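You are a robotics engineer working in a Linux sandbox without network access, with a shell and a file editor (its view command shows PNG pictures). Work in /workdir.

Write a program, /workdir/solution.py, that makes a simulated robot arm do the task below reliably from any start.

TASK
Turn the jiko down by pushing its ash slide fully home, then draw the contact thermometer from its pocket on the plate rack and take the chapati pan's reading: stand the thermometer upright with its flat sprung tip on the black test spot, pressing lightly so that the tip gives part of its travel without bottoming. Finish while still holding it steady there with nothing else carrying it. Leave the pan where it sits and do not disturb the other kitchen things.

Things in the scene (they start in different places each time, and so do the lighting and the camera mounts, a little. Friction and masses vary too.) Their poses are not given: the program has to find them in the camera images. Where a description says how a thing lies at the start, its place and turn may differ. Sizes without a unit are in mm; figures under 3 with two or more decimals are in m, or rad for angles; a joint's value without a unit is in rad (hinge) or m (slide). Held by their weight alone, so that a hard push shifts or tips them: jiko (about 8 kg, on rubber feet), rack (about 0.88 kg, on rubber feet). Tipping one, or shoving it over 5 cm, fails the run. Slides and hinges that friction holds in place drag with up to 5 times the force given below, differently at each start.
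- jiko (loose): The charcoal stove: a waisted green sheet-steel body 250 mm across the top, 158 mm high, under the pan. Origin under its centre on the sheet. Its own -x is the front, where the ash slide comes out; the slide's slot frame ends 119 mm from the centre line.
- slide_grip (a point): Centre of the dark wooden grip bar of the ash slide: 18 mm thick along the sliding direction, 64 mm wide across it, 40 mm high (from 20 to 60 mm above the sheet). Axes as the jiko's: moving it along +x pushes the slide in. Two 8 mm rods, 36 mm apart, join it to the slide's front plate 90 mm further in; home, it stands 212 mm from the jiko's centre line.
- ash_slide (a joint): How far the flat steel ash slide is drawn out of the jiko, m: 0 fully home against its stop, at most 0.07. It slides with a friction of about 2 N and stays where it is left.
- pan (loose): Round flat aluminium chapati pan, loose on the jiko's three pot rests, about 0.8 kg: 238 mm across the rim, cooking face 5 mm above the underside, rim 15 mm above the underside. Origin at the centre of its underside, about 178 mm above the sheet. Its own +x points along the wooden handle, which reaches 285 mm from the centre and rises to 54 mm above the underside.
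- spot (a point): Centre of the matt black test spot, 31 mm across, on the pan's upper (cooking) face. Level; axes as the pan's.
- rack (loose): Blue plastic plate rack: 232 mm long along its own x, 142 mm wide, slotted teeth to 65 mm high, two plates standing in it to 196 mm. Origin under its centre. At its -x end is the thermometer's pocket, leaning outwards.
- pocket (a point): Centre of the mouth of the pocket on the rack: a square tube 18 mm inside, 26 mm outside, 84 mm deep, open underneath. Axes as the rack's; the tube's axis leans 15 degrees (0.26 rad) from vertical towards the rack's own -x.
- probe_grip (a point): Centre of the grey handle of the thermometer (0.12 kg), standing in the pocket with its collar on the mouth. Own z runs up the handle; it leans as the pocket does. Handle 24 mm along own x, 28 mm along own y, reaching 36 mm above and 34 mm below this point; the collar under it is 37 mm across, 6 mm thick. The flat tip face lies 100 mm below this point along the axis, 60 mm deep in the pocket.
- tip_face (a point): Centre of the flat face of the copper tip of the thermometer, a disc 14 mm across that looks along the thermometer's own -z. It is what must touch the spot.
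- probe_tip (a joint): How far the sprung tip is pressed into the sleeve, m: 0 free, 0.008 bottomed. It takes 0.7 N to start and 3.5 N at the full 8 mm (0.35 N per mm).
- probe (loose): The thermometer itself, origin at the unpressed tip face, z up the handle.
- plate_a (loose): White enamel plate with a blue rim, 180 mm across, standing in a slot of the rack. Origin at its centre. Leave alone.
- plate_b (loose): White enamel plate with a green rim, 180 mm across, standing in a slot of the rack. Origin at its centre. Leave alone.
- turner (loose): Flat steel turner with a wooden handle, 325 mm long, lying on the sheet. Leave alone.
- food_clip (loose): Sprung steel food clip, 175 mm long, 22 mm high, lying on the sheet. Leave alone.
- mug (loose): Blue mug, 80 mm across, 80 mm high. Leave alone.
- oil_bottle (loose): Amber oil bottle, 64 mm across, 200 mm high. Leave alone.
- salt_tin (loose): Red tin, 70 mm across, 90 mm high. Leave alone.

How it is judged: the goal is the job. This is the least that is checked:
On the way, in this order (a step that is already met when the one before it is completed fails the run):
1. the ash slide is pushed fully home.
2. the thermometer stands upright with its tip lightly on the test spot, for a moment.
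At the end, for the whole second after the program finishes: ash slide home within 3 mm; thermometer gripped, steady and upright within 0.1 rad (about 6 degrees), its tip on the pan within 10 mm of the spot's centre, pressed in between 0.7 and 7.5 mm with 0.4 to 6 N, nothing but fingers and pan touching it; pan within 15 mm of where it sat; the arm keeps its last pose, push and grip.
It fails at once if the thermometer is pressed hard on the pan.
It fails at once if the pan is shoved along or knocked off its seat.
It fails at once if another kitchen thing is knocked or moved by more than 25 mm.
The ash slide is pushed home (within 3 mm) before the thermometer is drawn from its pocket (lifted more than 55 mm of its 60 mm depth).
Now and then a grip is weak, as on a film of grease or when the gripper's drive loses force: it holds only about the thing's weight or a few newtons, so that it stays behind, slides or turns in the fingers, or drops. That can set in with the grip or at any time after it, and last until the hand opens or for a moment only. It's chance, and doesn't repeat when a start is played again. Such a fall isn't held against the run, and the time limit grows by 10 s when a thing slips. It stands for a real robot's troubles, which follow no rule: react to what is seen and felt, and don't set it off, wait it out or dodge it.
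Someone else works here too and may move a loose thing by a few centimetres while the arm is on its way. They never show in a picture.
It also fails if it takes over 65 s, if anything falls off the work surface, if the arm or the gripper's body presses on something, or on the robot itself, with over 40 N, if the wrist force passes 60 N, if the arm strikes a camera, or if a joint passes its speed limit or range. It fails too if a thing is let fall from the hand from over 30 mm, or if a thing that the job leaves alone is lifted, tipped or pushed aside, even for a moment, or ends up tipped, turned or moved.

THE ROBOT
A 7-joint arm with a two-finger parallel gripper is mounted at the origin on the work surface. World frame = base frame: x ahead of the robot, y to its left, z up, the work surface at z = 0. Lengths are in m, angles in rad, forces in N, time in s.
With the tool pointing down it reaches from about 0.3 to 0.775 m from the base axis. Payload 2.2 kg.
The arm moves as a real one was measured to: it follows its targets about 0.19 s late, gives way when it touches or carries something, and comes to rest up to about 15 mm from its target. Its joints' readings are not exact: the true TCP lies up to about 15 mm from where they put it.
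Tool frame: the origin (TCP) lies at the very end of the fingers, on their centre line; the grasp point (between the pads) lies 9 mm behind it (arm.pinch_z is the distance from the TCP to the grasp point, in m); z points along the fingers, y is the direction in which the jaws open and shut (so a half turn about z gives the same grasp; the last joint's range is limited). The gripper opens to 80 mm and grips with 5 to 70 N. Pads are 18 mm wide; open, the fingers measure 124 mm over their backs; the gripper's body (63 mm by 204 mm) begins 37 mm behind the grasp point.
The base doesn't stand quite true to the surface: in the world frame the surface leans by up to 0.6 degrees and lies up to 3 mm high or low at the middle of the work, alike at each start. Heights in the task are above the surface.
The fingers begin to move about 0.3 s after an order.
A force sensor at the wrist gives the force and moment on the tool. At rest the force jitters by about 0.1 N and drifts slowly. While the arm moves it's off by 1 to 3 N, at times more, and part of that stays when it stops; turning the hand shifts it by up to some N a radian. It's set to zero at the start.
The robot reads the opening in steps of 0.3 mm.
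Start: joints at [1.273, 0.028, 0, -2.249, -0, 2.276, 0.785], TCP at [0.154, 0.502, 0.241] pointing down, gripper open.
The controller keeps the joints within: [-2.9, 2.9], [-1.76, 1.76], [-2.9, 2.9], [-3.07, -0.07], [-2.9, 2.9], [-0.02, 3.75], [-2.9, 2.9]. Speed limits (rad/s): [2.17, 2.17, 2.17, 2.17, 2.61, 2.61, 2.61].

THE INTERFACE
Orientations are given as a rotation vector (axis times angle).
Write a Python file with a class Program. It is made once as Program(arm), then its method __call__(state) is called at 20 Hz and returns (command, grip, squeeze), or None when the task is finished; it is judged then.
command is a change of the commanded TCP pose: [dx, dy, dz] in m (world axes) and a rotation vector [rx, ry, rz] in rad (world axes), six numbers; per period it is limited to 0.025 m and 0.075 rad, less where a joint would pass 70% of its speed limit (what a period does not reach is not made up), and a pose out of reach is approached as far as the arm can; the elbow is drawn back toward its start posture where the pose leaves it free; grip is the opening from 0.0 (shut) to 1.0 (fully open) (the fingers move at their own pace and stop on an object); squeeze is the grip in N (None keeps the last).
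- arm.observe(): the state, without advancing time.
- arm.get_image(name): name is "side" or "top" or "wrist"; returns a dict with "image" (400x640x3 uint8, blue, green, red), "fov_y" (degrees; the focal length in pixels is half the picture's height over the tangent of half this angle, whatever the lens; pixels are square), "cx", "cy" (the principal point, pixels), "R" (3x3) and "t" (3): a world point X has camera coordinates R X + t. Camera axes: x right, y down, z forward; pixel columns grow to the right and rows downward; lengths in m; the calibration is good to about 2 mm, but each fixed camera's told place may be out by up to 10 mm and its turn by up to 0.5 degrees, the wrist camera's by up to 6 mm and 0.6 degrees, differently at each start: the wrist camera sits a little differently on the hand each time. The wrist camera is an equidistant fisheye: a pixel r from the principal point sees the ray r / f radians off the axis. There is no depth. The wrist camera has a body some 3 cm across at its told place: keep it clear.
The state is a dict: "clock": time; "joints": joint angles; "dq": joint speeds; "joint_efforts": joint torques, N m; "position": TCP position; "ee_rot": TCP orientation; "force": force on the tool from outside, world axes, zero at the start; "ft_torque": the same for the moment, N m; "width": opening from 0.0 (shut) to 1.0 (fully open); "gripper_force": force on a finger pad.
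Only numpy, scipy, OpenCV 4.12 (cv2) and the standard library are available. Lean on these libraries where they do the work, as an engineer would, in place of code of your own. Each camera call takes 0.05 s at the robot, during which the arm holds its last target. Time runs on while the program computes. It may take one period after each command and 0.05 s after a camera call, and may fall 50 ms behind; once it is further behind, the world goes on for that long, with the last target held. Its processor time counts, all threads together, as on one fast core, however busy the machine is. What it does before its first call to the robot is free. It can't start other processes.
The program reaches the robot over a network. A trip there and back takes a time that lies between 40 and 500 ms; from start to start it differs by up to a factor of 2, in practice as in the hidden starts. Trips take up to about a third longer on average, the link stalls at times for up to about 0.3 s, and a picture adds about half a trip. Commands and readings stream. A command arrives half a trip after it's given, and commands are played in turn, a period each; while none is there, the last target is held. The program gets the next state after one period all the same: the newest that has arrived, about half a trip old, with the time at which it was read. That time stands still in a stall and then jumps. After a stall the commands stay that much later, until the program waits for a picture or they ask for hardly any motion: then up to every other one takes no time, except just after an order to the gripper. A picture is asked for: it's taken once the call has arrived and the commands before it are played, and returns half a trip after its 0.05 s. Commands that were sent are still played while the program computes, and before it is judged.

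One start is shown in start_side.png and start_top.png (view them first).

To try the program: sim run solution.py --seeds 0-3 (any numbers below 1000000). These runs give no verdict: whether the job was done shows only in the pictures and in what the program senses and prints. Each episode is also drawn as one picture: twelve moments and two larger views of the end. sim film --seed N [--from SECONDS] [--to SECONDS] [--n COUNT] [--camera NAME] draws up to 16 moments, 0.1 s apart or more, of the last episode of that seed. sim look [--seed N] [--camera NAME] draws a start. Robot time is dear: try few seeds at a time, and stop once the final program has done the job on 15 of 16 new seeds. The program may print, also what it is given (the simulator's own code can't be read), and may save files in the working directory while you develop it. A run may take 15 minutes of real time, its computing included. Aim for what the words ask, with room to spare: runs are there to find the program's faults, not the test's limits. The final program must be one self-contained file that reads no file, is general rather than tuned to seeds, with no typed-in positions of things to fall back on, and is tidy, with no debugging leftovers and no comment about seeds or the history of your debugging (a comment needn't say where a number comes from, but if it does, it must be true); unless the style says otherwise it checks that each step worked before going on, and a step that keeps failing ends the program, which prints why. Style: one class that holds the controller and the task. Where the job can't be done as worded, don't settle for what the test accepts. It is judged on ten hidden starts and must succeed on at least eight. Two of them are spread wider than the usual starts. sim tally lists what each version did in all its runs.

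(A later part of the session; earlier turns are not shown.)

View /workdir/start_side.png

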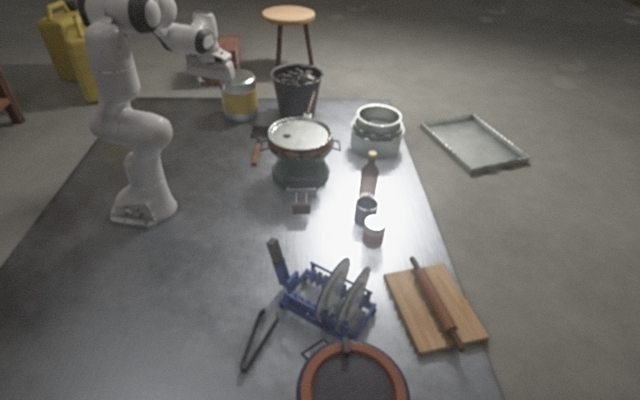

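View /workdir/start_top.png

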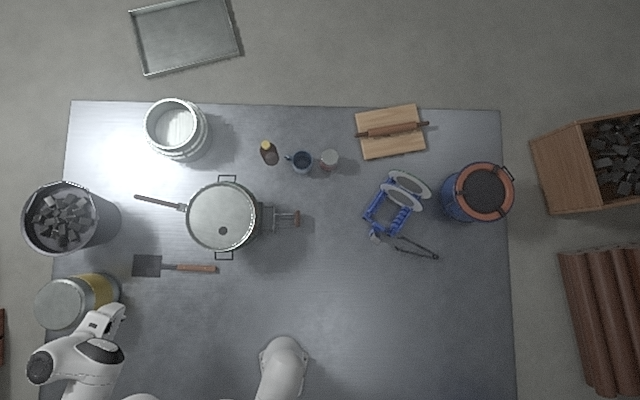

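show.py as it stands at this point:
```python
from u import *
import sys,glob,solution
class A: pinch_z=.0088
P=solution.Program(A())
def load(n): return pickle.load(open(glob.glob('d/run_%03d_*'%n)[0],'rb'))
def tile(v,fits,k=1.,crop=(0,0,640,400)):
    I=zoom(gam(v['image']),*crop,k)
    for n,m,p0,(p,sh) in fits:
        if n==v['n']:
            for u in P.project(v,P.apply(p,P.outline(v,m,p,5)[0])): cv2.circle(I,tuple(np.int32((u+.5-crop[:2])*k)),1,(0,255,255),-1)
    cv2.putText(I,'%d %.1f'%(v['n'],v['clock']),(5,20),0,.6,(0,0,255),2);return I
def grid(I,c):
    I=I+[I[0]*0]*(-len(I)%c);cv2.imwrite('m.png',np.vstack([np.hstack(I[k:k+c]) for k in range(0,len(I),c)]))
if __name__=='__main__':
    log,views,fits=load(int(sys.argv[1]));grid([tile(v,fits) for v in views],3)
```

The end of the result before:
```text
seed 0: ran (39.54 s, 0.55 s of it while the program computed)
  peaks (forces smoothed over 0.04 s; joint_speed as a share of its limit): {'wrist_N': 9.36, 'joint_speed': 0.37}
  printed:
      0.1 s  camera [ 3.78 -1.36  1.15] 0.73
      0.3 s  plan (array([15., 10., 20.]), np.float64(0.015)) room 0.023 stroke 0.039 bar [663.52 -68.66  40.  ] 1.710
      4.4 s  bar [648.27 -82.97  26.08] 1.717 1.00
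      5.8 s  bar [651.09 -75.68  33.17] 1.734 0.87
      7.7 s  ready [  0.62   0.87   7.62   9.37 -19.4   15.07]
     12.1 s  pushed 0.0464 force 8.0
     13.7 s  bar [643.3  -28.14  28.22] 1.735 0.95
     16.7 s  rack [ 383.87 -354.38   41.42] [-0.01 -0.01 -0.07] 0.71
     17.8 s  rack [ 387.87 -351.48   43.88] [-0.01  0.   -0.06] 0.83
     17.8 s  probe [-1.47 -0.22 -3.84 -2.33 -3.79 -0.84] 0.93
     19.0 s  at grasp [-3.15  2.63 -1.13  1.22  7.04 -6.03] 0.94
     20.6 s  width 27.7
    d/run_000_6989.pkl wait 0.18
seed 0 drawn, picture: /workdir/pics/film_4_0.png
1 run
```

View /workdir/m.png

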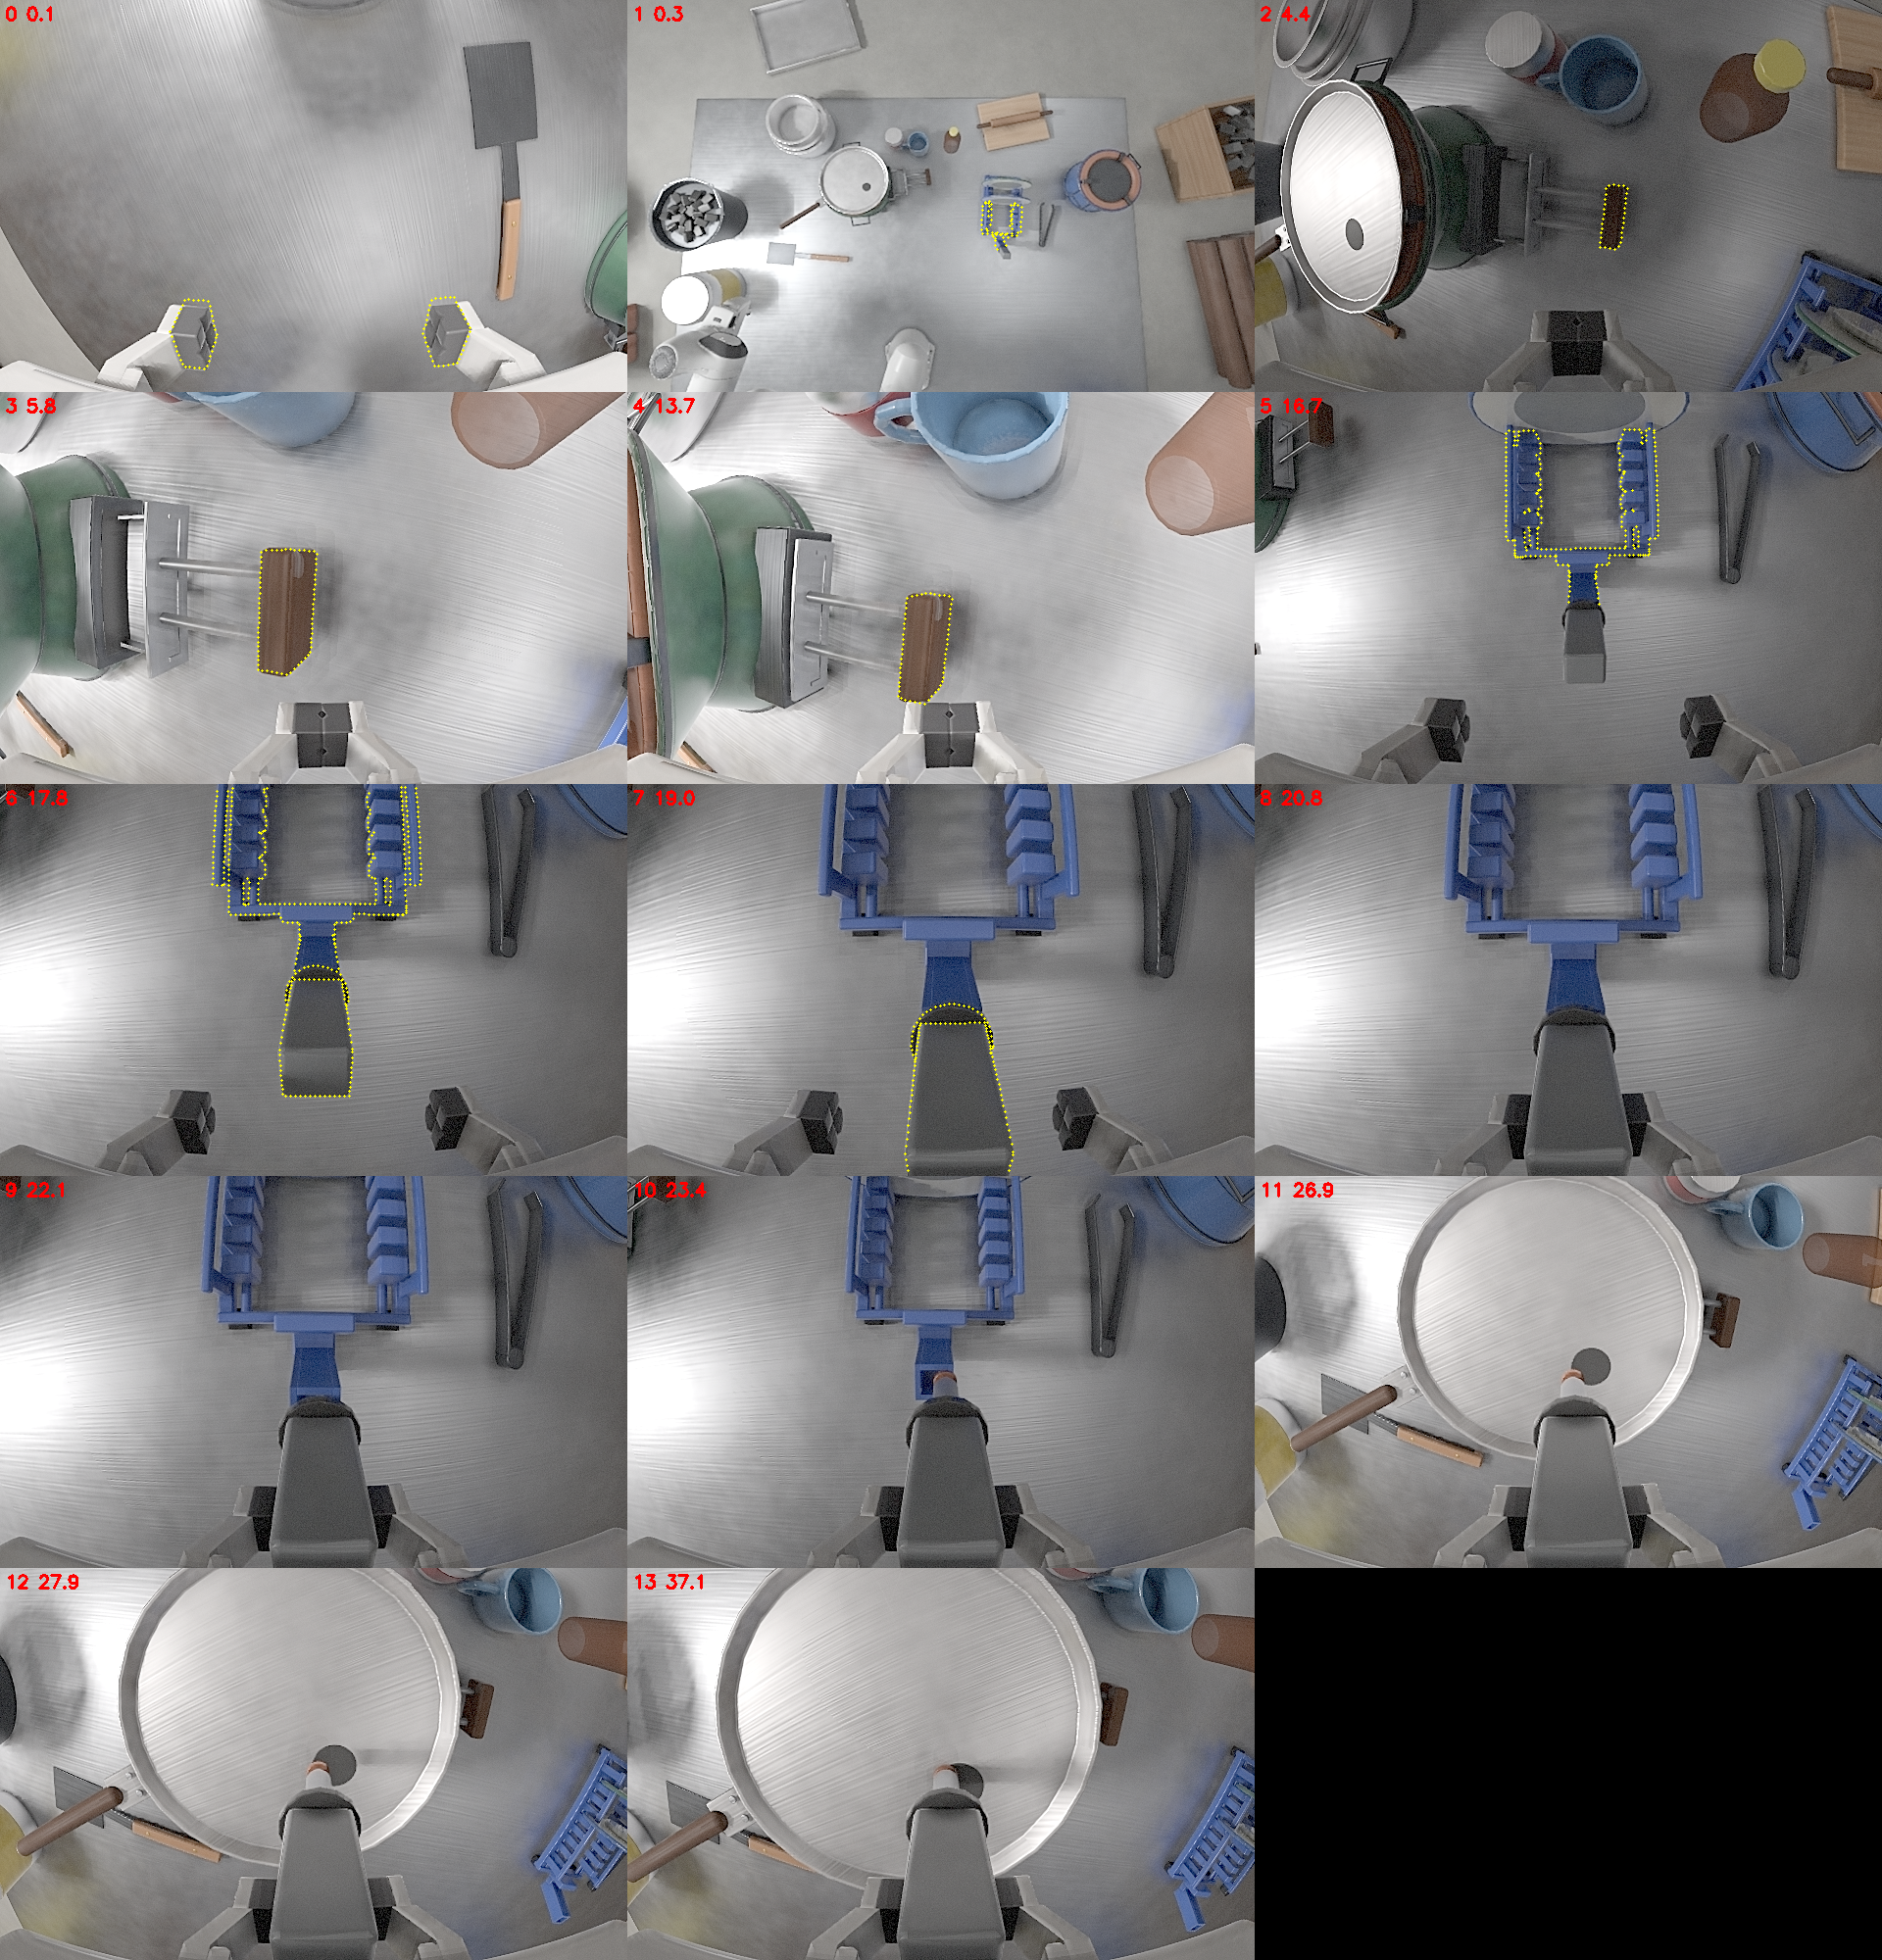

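```bash
cd /workdir; cat > lg.py <<'E'
from show import *
log,views,fits=load(int(sys.argv[1]));np.set_printoptions(precision=1)
for i,(st,T,g) in enumerate(log):
    if float(sys.argv[2])<=st['clock']<=float(sys.argv[3]) and i%int(sys.argv[4])==0:
        e=P.change(T,P.pose(st['position'],st['ee_rot']));print('%.2f'%st['clock'],st['position']*1e3,e[:3]*1e3,e[3:]*100,st['force'],'%.1f %.0f'%(st['width']*80,st['gripper_force']))
E
python3 lg.py 0 5.5 13 4; echo; python3 lg.py 0 18 23.5 3; echo; python3 lg.py 0 28 39 4; python3 -c "
from show import *
log,views,fits=load(0)
grid([tile(views[i],[],6,(280,160,380,270)) for i in (9,10,11,12,13)]+[tile(views[0],fits,6,(150,285,250,395))],3)"
```

View /workdir/m.png

```text
5.83 [ 636.7 -117.5  102.6] [-2.   0.4  0.3] [ 0.3  1.6 -0.3] [ 1.  -0.9  0.3] 0.5 0
6.03 [ 637.3 -117.2  102.7] [-3.6 -1.7 23.7] [ 0.6  1.9 -1. ] [ 0.9 -0.8  0.4] 0.5 0
6.22 [ 639.4 -115.    98.8] [-4.2 -2.4 47.9] [ 0.7  1.8 -1.6] [ 1.  -1.6  1.5] 0.5 0
6.42 [ 638.1 -112.3   74.4] [-6.8 -1.  37.1] [ 0.   1.8 -1.1] [ 0.2 -0.7  0.1] 0.5 0
6.62 [ 636.3 -109.2   45.9] [-8.5  2.1  8.6] [-0.2  2.  -0.4] [ 0.4 -0.7 -0.2] 0.5 0
6.83 [ 638.6 -108.5   37.4] [-6.3  2.8  0.1] [ 0.4  1.6 -0.4] [ 1.  -0.7  0. ] 0.5 0
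7.02 [ 640.6 -109.3   39.1] [-4.2  2.   1.9] [0.6 1.  0. ] [ 0.8 -0.8  0.4] 0.5 0
7.22 [ 641.3 -109.8   40. ] [-3.6  1.5  2.8] [0.6 0.6 0.7] [ 0.8 -0.6  0.4] 0.5 0
7.42 [ 641.8 -110.1   40.7] [-3.   1.2  3.5] [0.6 0.2 1.3] [ 0.8 -0.8  0.1] 0.5 0
7.62 [ 642.2 -110.2   40.8] [-2.7  1.   3.6] [0.6 0.1 1.6] [ 1.  -0.7 -0. ] 0.5 0
7.83 [ 642.5 -110.3   40.7] [-1.9 -2.   3.5] [0.6 0.1 1.6] [ 1.1 -0.7  0.1] 0.5 0
8.03 [ 643.  -109.7   40.7] [-0.7 -5.3  3.5] [0.6 0.  1.6] [ 1.  -1.   0.2] 0.5 0
8.22 [ 644.3 -106.4   40.7] [ 1.2 -5.9  3.4] [ 0.7 -0.1  1.6] [ 0.9 -0.9  0.7] 0.5 0
8.43 [ 644.8 -102.2   40.3] [ 2.3 -5.7  3.1] [ 0.7 -0.1  1.6] [ 0.4 -2.7  1. ] 0.5 1
8.62 [ 644.9 -102.1   40.2] [ 3.1 -9.6  2.9] [ 0.3 -0.3  1.3] [ 0.2 -3.3  1.9] 0.5 1
8.82 [ 644.9 -101.9   40.1] [  3.8 -13.3   2.9] [ 0.1 -0.5  1.1] [-0.5 -4.3  2.9] 0.5 2
9.03 [ 645.  -101.8   40. ] [  4.5 -17.1   2.8] [-0.2 -0.7  0.8] [-0.9 -6.1  4.3] 0.5 2
9.22 [ 645.  -101.6   40. ] [  5.1 -20.9   2.8] [-0.5 -1.   0.6] [-1.1 -7.7  4.4] 0.5 3
9.42 [ 644.9 -101.4   40.1] [  5.8 -24.7   2.9] [-0.9 -1.2  0.3] [-0.6 -8.9  4.4] 0.5 4
9.62 [ 644.8 -100.1   40.1] [  6.2 -27.3   2.9] [-1.2 -1.4  0.1] [-0.2 -9.1  4.7] 0.5 4
9.82 [644.4 -97.2  40.1] [  6.5 -28.3   2.9] [-1.2 -1.4  0.1] [-0.3 -9.5  4.4] 0.5 4
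10.03 [643.9 -93.3  40.1] [  6.6 -28.3   2.9] [-1.2 -1.4  0.1] [-0.8 -9.   4. ] 0.5 4
10.22 [643.4 -89.3  40.1] [  6.8 -28.4   2.8] [-1.2 -1.4  0.1] [-0.7 -9.2  4.4] 0.5 4
10.43 [642.8 -85.1  40.1] [  6.9 -28.1   2.8] [-1.2 -1.4  0.1] [-0.2 -9.2  4.6] 0.5 4
10.62 [642.3 -81.1  40. ] [  7.  -28.1   2.8] [-1.2 -1.4  0. ] [-0.3 -9.2  4.6] 0.5 4
10.82 [641.7 -77.1  40. ] [  7.1 -28.    2.8] [-1.2 -1.4  0. ] [-0.5 -9.5  4.6] 0.5 4
11.03 [641.2 -73.1  40. ] [  7.2 -28.    2.8] [-1.2 -1.4  0. ] [-0.3 -9.2  4.5] 0.5 4
11.22 [640.7 -69.3  40. ] [  7.4 -28.1   2.8] [-1.2 -1.4  0. ] [-0.7 -8.9  3.6] 0.5 4
11.43 [640.1 -65.3  40. ] [  7.5 -28.    2.7] [-1.1 -1.4  0. ] [-0.1 -9.4  3.9] 0.5 4
11.62 [639.6 -61.4  40. ] [  7.6 -28.    2.7] [-1.1 -1.4 -0. ] [-0.3 -9.1  4.6] 0.5 4
11.82 [639.1 -57.5  39.9] [  7.1 -24.2   2.7] [-1.  -1.4 -0. ] [ 0.1 -9.1  4.5] 0.5 4
12.03 [638.6 -54.2  39.9] [  6.6 -20.8   2.7] [-1.  -1.4 -0. ] [ 0.2 -9.1  3.9] 0.5 4
12.22 [638.5 -53.3  39.9] [ 3.8 -9.9  1.8] [-0.7 -0.9  0. ] [ 0.1 -8.7  4.1] 0.5 4
12.43 [638.5 -53.4  40. ] [-1.6 10.6  0.2] [-0.2 -0.   0. ] [ 0.9 -7.1  2.6] 0.5 3
12.62 [638.6 -54.6  40.4] [ -1.9  10.8 -12. ] [-0.3 -0.1  0.3] [ 1.2 -0.4  0.5] 0.5 0
12.82 [638.3 -63.3  40.9] [ -2.2   2.1 -48.9] [-0.8 -0.3 -0.1] [ 0.9 -1.   0.1] 0.5 0

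18.13 [ 344.6 -348.9  186. ] [-6.5  1.8 19.4] [1.4 2.1 0.2] [ 0.8 -1.   0.4] 80.0 0
18.28 [ 345.7 -349.6  185.5] [-11.5   1.1  37.5] [ 1.7  1.9 -0. ] [ 1.1 -1.3  0.8] 80.0 0
18.43 [ 350.  -349.8  176.6] [-10.1   0.9  37.4] [ 1.2  0.9 -0.1] [ 0.5 -1.3  1.5] 80.0 0
18.58 [ 354.3 -347.7  158.3] [-5.8  2.9 19. ] [0.7 0.6 0.1] [ 0.9 -1.   0.4] 80.0 0
18.73 [ 356.2 -345.1  142.6] [-3.8  5.6  3.4] [0.6 1.3 0.3] [ 0.9 -0.7 -0.3] 80.0 0
19.05 [ 358.3 -347.1  139.6] [-1.8  3.6  0.4] [0.6 1.2 0.3] [ 1.3 -1.5  0.5] 80.0 0
19.19 [ 358.3 -347.7  139.9] [-1.8  3.   0.7] [0.6 1.2 0.2] [ 1.  -1.2  0.3] 80.0 0
19.34 [ 358.4 -347.5  139.9] [-1.7  3.1  0.7] [0.6 1.1 0.2] [ 1.  -1.1  0.2] 80.0 0
19.50 [ 358.5 -347.4  139.9] [-1.5  3.3  0.7] [0.6 1.1 0.2] [ 1.  -1.2  0.3] 70.9 0
19.64 [ 358.6 -347.4  139.9] [-1.5  3.3  0.7] [0.7 1.  0.2] [ 1.  -0.9  0.4] 57.1 0
19.80 [ 358.6 -347.4  139.9] [-1.5  3.3  0.7] [0.7 1.  0.2] [ 1.1 -0.8  0.3] 41.2 0
19.95 [ 358.6 -347.4  139.9] [-1.5  3.3  0.7] [0.8 1.  0.2] [ 1.1 -1.  -0.5] 27.7 40
20.10 [ 358.6 -347.3  139.9] [-1.5  3.3  0.7] [0.8 0.9 0.2] [ 0.9 -1.2 -0.1] 27.7 40
20.25 [ 358.6 -347.4  139.9] [-1.5  3.3  0.6] [0.8 0.9 0.1] [ 1.1 -1.1 -0.4] 27.7 40
20.40 [ 358.6 -347.3  139.9] [-1.5  3.3  0.6] [0.9 0.9 0.1] [ 0.9 -1.2 -0.5] 27.7 40
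20.55 [ 358.6 -347.3  139.9] [-1.5  3.3  0.7] [0.9 0.8 0.1] [ 0.9 -1.2 -0.7] 27.7 40
20.87 [ 358.6 -347.3  139.9] [-1.   3.3 -1. ] [1.  0.8 0.1] [ 0.9 -1.  -0.7] 27.7 40
21.01 [ 358.6 -347.3  139.9] [ 1.   3.1 -8.1] [1.  0.7 0.1] [ 0.9 -1.1 -0.7] 27.7 40
21.17 [ 358.5 -347.5  139.9] [  3.5   2.6 -17.9] [1.  0.7 0. ] [ 1.3 -0.9 -0.8] 27.7 40
21.32 [ 358.3 -348.6  141.3] [  6.    1.2 -25.7] [ 0.7  0.6 -0. ] [ 0.8 -0.5 -1.6] 27.7 40
21.47 [ 358.9 -349.9  147.1] [  8.   -0.2 -25.4] [0.1 0.2 0.7] [ 0.8  0.7 -1.7] 27.7 40
21.62 [ 358.3 -349.9  154.6] [  7.5  -0.3 -18.4] [0.  0.1 1.2] [-0.1  0.9 -2. ] 27.7 40
21.77 [ 356.3 -349.8  160.9] [  5.6  -0.1 -12. ] [0.  0.  1.3] [ 0.2  1.2 -1.2] 27.7 40
21.91 [ 355.3 -349.5  163.7] [  4.7   0.2 -10.1] [-0.2 -0.1  1.3] [ 0.1  0.3 -1.1] 27.7 40
22.15 [ 355.1 -349.4  164.2] [  7.3  -0.  -19.6] [-0.2 -0.2  1.3] [-0.1  0.4 -1.4] 27.7 40
22.39 [ 355.1 -349.4  164.2] [ 11.7  -0.6 -35.6] [-0.3 -0.1  1.3] [ 0.3  0.3 -1.6] 27.7 40
22.53 [ 355.  -349.4  164.4] [ 15.8  -1.  -50.2] [-0.3 -0.1  1.3] [ 0.5  0.4 -1.7] 27.7 40
22.68 [ 354.  -349.5  168.9] [ 16.6  -1.3 -52.2] [-0.1  0.2  1.4] [ 0.3  0.1 -2.2] 27.7 40
22.83 [ 350.9 -349.9  181.1] [ 13.4  -1.7 -40. ] [0.4 0.4 1.6] [ 0.   1.2 -2.5] 27.7 40
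22.99 [ 346.1 -350.   198. ] [  8.7  -1.8 -23.2] [0.8 0.4 1.6] [-1.4  0.8 -2. ] 27.7 40
23.48 [ 343.3 -352.1  217.2] [ 5.9 -3.9 -9.9] [-1.  -1.   1.1] [ 1.  -1.2 -0.9] 27.7 40

28.10 [600.8 141.2 311.3] [-0.8 -2.7 -2.9] [-0.9  1.7  0.6] [ 0.9 -0.7 -1. ] 27.7 40
28.30 [601.  140.7 310.9] [-0.6 -3.2 -3.3] [-1.2  1.6  0.5] [ 0.7 -0.5 -1.1] 27.7 40
28.42 [601.2 140.3 310.5] [-0.4 -3.6 -3.7] [-1.4  1.6  0.5] [ 0.6 -0.6 -0.8] 27.7 40
28.70 [601.4 140.3 309.8] [-0.1 -3.6 -4.4] [-1.8  1.5  0.4] [ 1.1 -0.7 -1.2] 27.7 40
28.90 [601.5 140.3 309.7] [-0.1 -3.6 -4.5] [-1.9  1.5  0.4] [ 1.  -0.8 -1. ] 27.7 40
29.10 [601.6 140.1 309.2] [ 0.  -3.8 -4.5] [-1.9  1.5  0.1] [ 0.9 -0.7 -1.1] 27.7 40
29.29 [601.7 140.4 308.8] [ 0.1 -3.5 -3.9] [-1.9  1.6 -0.1] [ 1.1 -1.  -1.3] 27.7 40
29.49 [601.7 140.5 308.4] [ 0.1 -3.4 -3.3] [-2.   1.6 -0.3] [ 0.9 -0.6 -1.2] 27.7 40
29.69 [601.9 140.6 308.1] [ 0.3 -3.3 -2.6] [-2.   1.5 -0.5] [ 1.  -0.8 -1.4] 27.7 40
29.90 [602.1 140.7 307.8] [ 0.5 -3.2 -1.9] [-2.   1.5 -0.6] [ 0.9 -0.5 -1.4] 27.7 40
30.10 [602.2 140.7 307.6] [ 0.7 -3.2 -1.1] [-2.   1.5 -0.6] [ 1.  -0.8 -1. ] 27.7 40
30.15 [602.3 140.7 307.6] [ 0.7 -3.2 -0.1] [-2.1  1.5 -0.6] [ 0.8 -0.9 -1.1] 27.7 40
30.50 [602.6 140.7 307.3] [ 1.  -3.2  0.6] [-2.1  1.4 -0.7] [ 1.1 -0.7 -1.2] 27.7 40
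30.70 [602.7 140.7 307.2] [ 1.1 -3.2  1.5] [-2.1  1.4 -0.7] [ 1.  -0.6 -1.1] 27.7 40
30.89 [602.7 140.7 306.6] [ 1.1 -3.2  1.9] [-2.1  1.3 -0.7] [ 0.9 -0.7 -0.9] 27.7 40
31.09 [602.6 140.7 305.7] [ 1.  -3.2  2. ] [-2.1  1.3 -0.7] [ 1.1 -0.8 -1.3] 27.7 40
31.30 [602.4 140.6 304.8] [ 0.8 -3.3  2.1] [-2.1  1.3 -0.7] [ 1.  -0.6 -1. ] 27.7 40
31.50 [602.3 140.6 303.9] [ 0.7 -3.3  2.2] [-2.1  1.3 -0.7] [ 1.1 -0.7 -1.1] 27.7 40
31.70 [602.1 140.5 303. ] [ 0.6 -3.4  2.3] [-2.1  1.3 -0.7] [ 1.1 -0.7 -1.1] 27.7 40
31.82 [602.  140.5 302.6] [ 0.5 -3.4  2.9] [-2.1  1.3 -0.7] [ 1.2 -0.7 -0.9] 27.7 40
32.10 [601.8 140.4 301.4] [ 0.2 -3.5  2.7] [-2.1  1.3 -0.7] [ 1.1 -0.8 -1.2] 27.7 40
32.30 [601.7 140.4 300.5] [ 0.1 -3.5  2.8] [-2.1  1.2 -0.7] [ 1.3 -0.8 -1. ] 27.7 40
32.50 [601.5 140.3 299.7] [-0.1 -3.5  3. ] [-2.1  1.2 -0.7] [ 0.9 -0.4 -1. ] 27.7 40
32.70 [601.3 140.3 298.8] [-0.2 -3.6  3.1] [-2.1  1.2 -0.7] [ 1.1 -0.8 -1. ] 27.7 40
32.90 [601.2 140.3 298. ] [-0.4 -3.6  3.3] [-2.1  1.2 -0.6] [ 0.7 -0.7 -0.9] 27.7 40
33.10 [601.  140.2 297.2] [-0.6 -3.7  3.5] [-2.1  1.2 -0.6] [ 0.8 -0.6 -0.6] 27.7 40
33.30 [600.8 140.2 296.3] [-0.8 -3.7  3.6] [-2.1  1.2 -0.6] [ 0.9 -0.7 -1.1] 27.7 40
33.49 [600.8 140.2 295.4] [-0.8 -3.7  3.7] [-2.1  1.2 -0.6] [ 0.9 -0.5 -0.9] 27.7 40
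33.70 [600.8 140.2 294.4] [-0.8 -3.7  3.7] [-2.1  1.2 -0.6] [ 1.1 -0.6 -0.9] 27.7 40
33.90 [600.8 140.2 293.4] [-0.8 -3.7  3.7] [-2.1  1.2 -0.6] [ 1.1 -0.9 -1. ] 27.7 40
34.10 [600.8 140.2 292.4] [-0.8 -3.7  3.7] [-2.1  1.2 -0.6] [ 0.9 -0.8 -1.1] 27.7 40
34.30 [600.8 140.2 291.4] [-0.8 -3.7  3.7] [-2.1  1.2 -0.6] [ 1.  -0.8 -1.2] 27.7 40
34.50 [600.8 140.2 290.4] [-0.8 -3.7  3.7] [-2.1  1.2 -0.6] [ 1.  -0.8 -0.8] 27.7 40
34.70 [600.8 140.2 289.4] [-0.8 -3.7  3.7] [-2.1  1.2 -0.6] [ 1.  -0.7 -0.9] 27.7 40
34.90 [600.8 140.2 288.4] [-0.8 -3.7  3.7] [-2.1  1.2 -0.6] [ 0.7 -0.9 -1. ] 27.7 40
35.10 [600.8 140.2 287.4] [-0.8 -3.7  3.7] [-2.1  1.2 -0.6] [ 1.2 -0.7 -1. ] 27.7 40
35.30 [601.  140.2 287.3] [-0.6 -3.7  4.6] [-2.1  1.1 -0.6] [ 0.8 -0.7 -0.4] 27.7 40
35.50 [601.  140.3 287. ] [-0.6 -3.6  5.3] [-2.1  1.1 -0.6] [ 0.9 -0.9 -0. ] 27.7 40
35.70 [600.9 140.3 286.4] [-0.7 -3.6  5.7] [-2.1  1.  -0.6] [ 0.7 -1.   0. ] 27.7 40
35.90 [600.9 140.3 285.8] [-0.7 -3.6  6.1] [-2.   1.  -0.6] [ 0.6 -1.   0.4] 27.7 40
36.10 [600.9 140.3 285.2] [-0.7 -3.6  6.5] [-2.   0.9 -0.6] [ 0.6 -1.   0.7] 27.7 40
36.29 [600.8 140.3 284.6] [-0.7 -3.6  6.9] [-2.   0.9 -0.6] [ 0.7 -0.8  0.6] 27.7 40
36.49 [600.8 140.3 284. ] [-0.8 -3.6  7.3] [-2.   0.9 -0.6] [ 0.3 -0.9  0.8] 27.7 40
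36.70 [600.8 140.3 283.4] [-0.7 -3.6  6.7] [-2.   0.9 -0.6] [ 0.4 -0.8  1.3] 27.7 40
36.90 [600.9 140.3 282.8] [-0.7 -3.6  6.1] [-2.   0.8 -0.6] [ 0.6 -0.8  1.4] 27.7 40
37.36 [600.9 140.3 282.4] [-0.7 -3.6  5.7] [-2.   0.8 -0.6] [ 0.6 -0.7  1.4] 27.7 40
37.56 [600.9 140.3 282.4] [-0.7 -3.6  5.7] [-2.   0.8 -0.6] [ 0.6 -0.7  1.5] 27.7 40
37.76 [600.9 140.3 282.4] [-0.7 -3.6  5.7] [-2.   0.8 -0.6] [ 0.6 -0.8  1.5] 27.7 40
37.96 [600.9 140.3 282.4] [-0.7 -3.6  5.7] [-2.   0.8 -0.6] [ 0.7 -0.9  1.4] 27.7 40
38.15 [600.9 140.3 282.4] [-0.7 -3.6  5.7] [-2.   0.8 -0.6] [ 0.5 -0.9  1.5] 27.7 40
```

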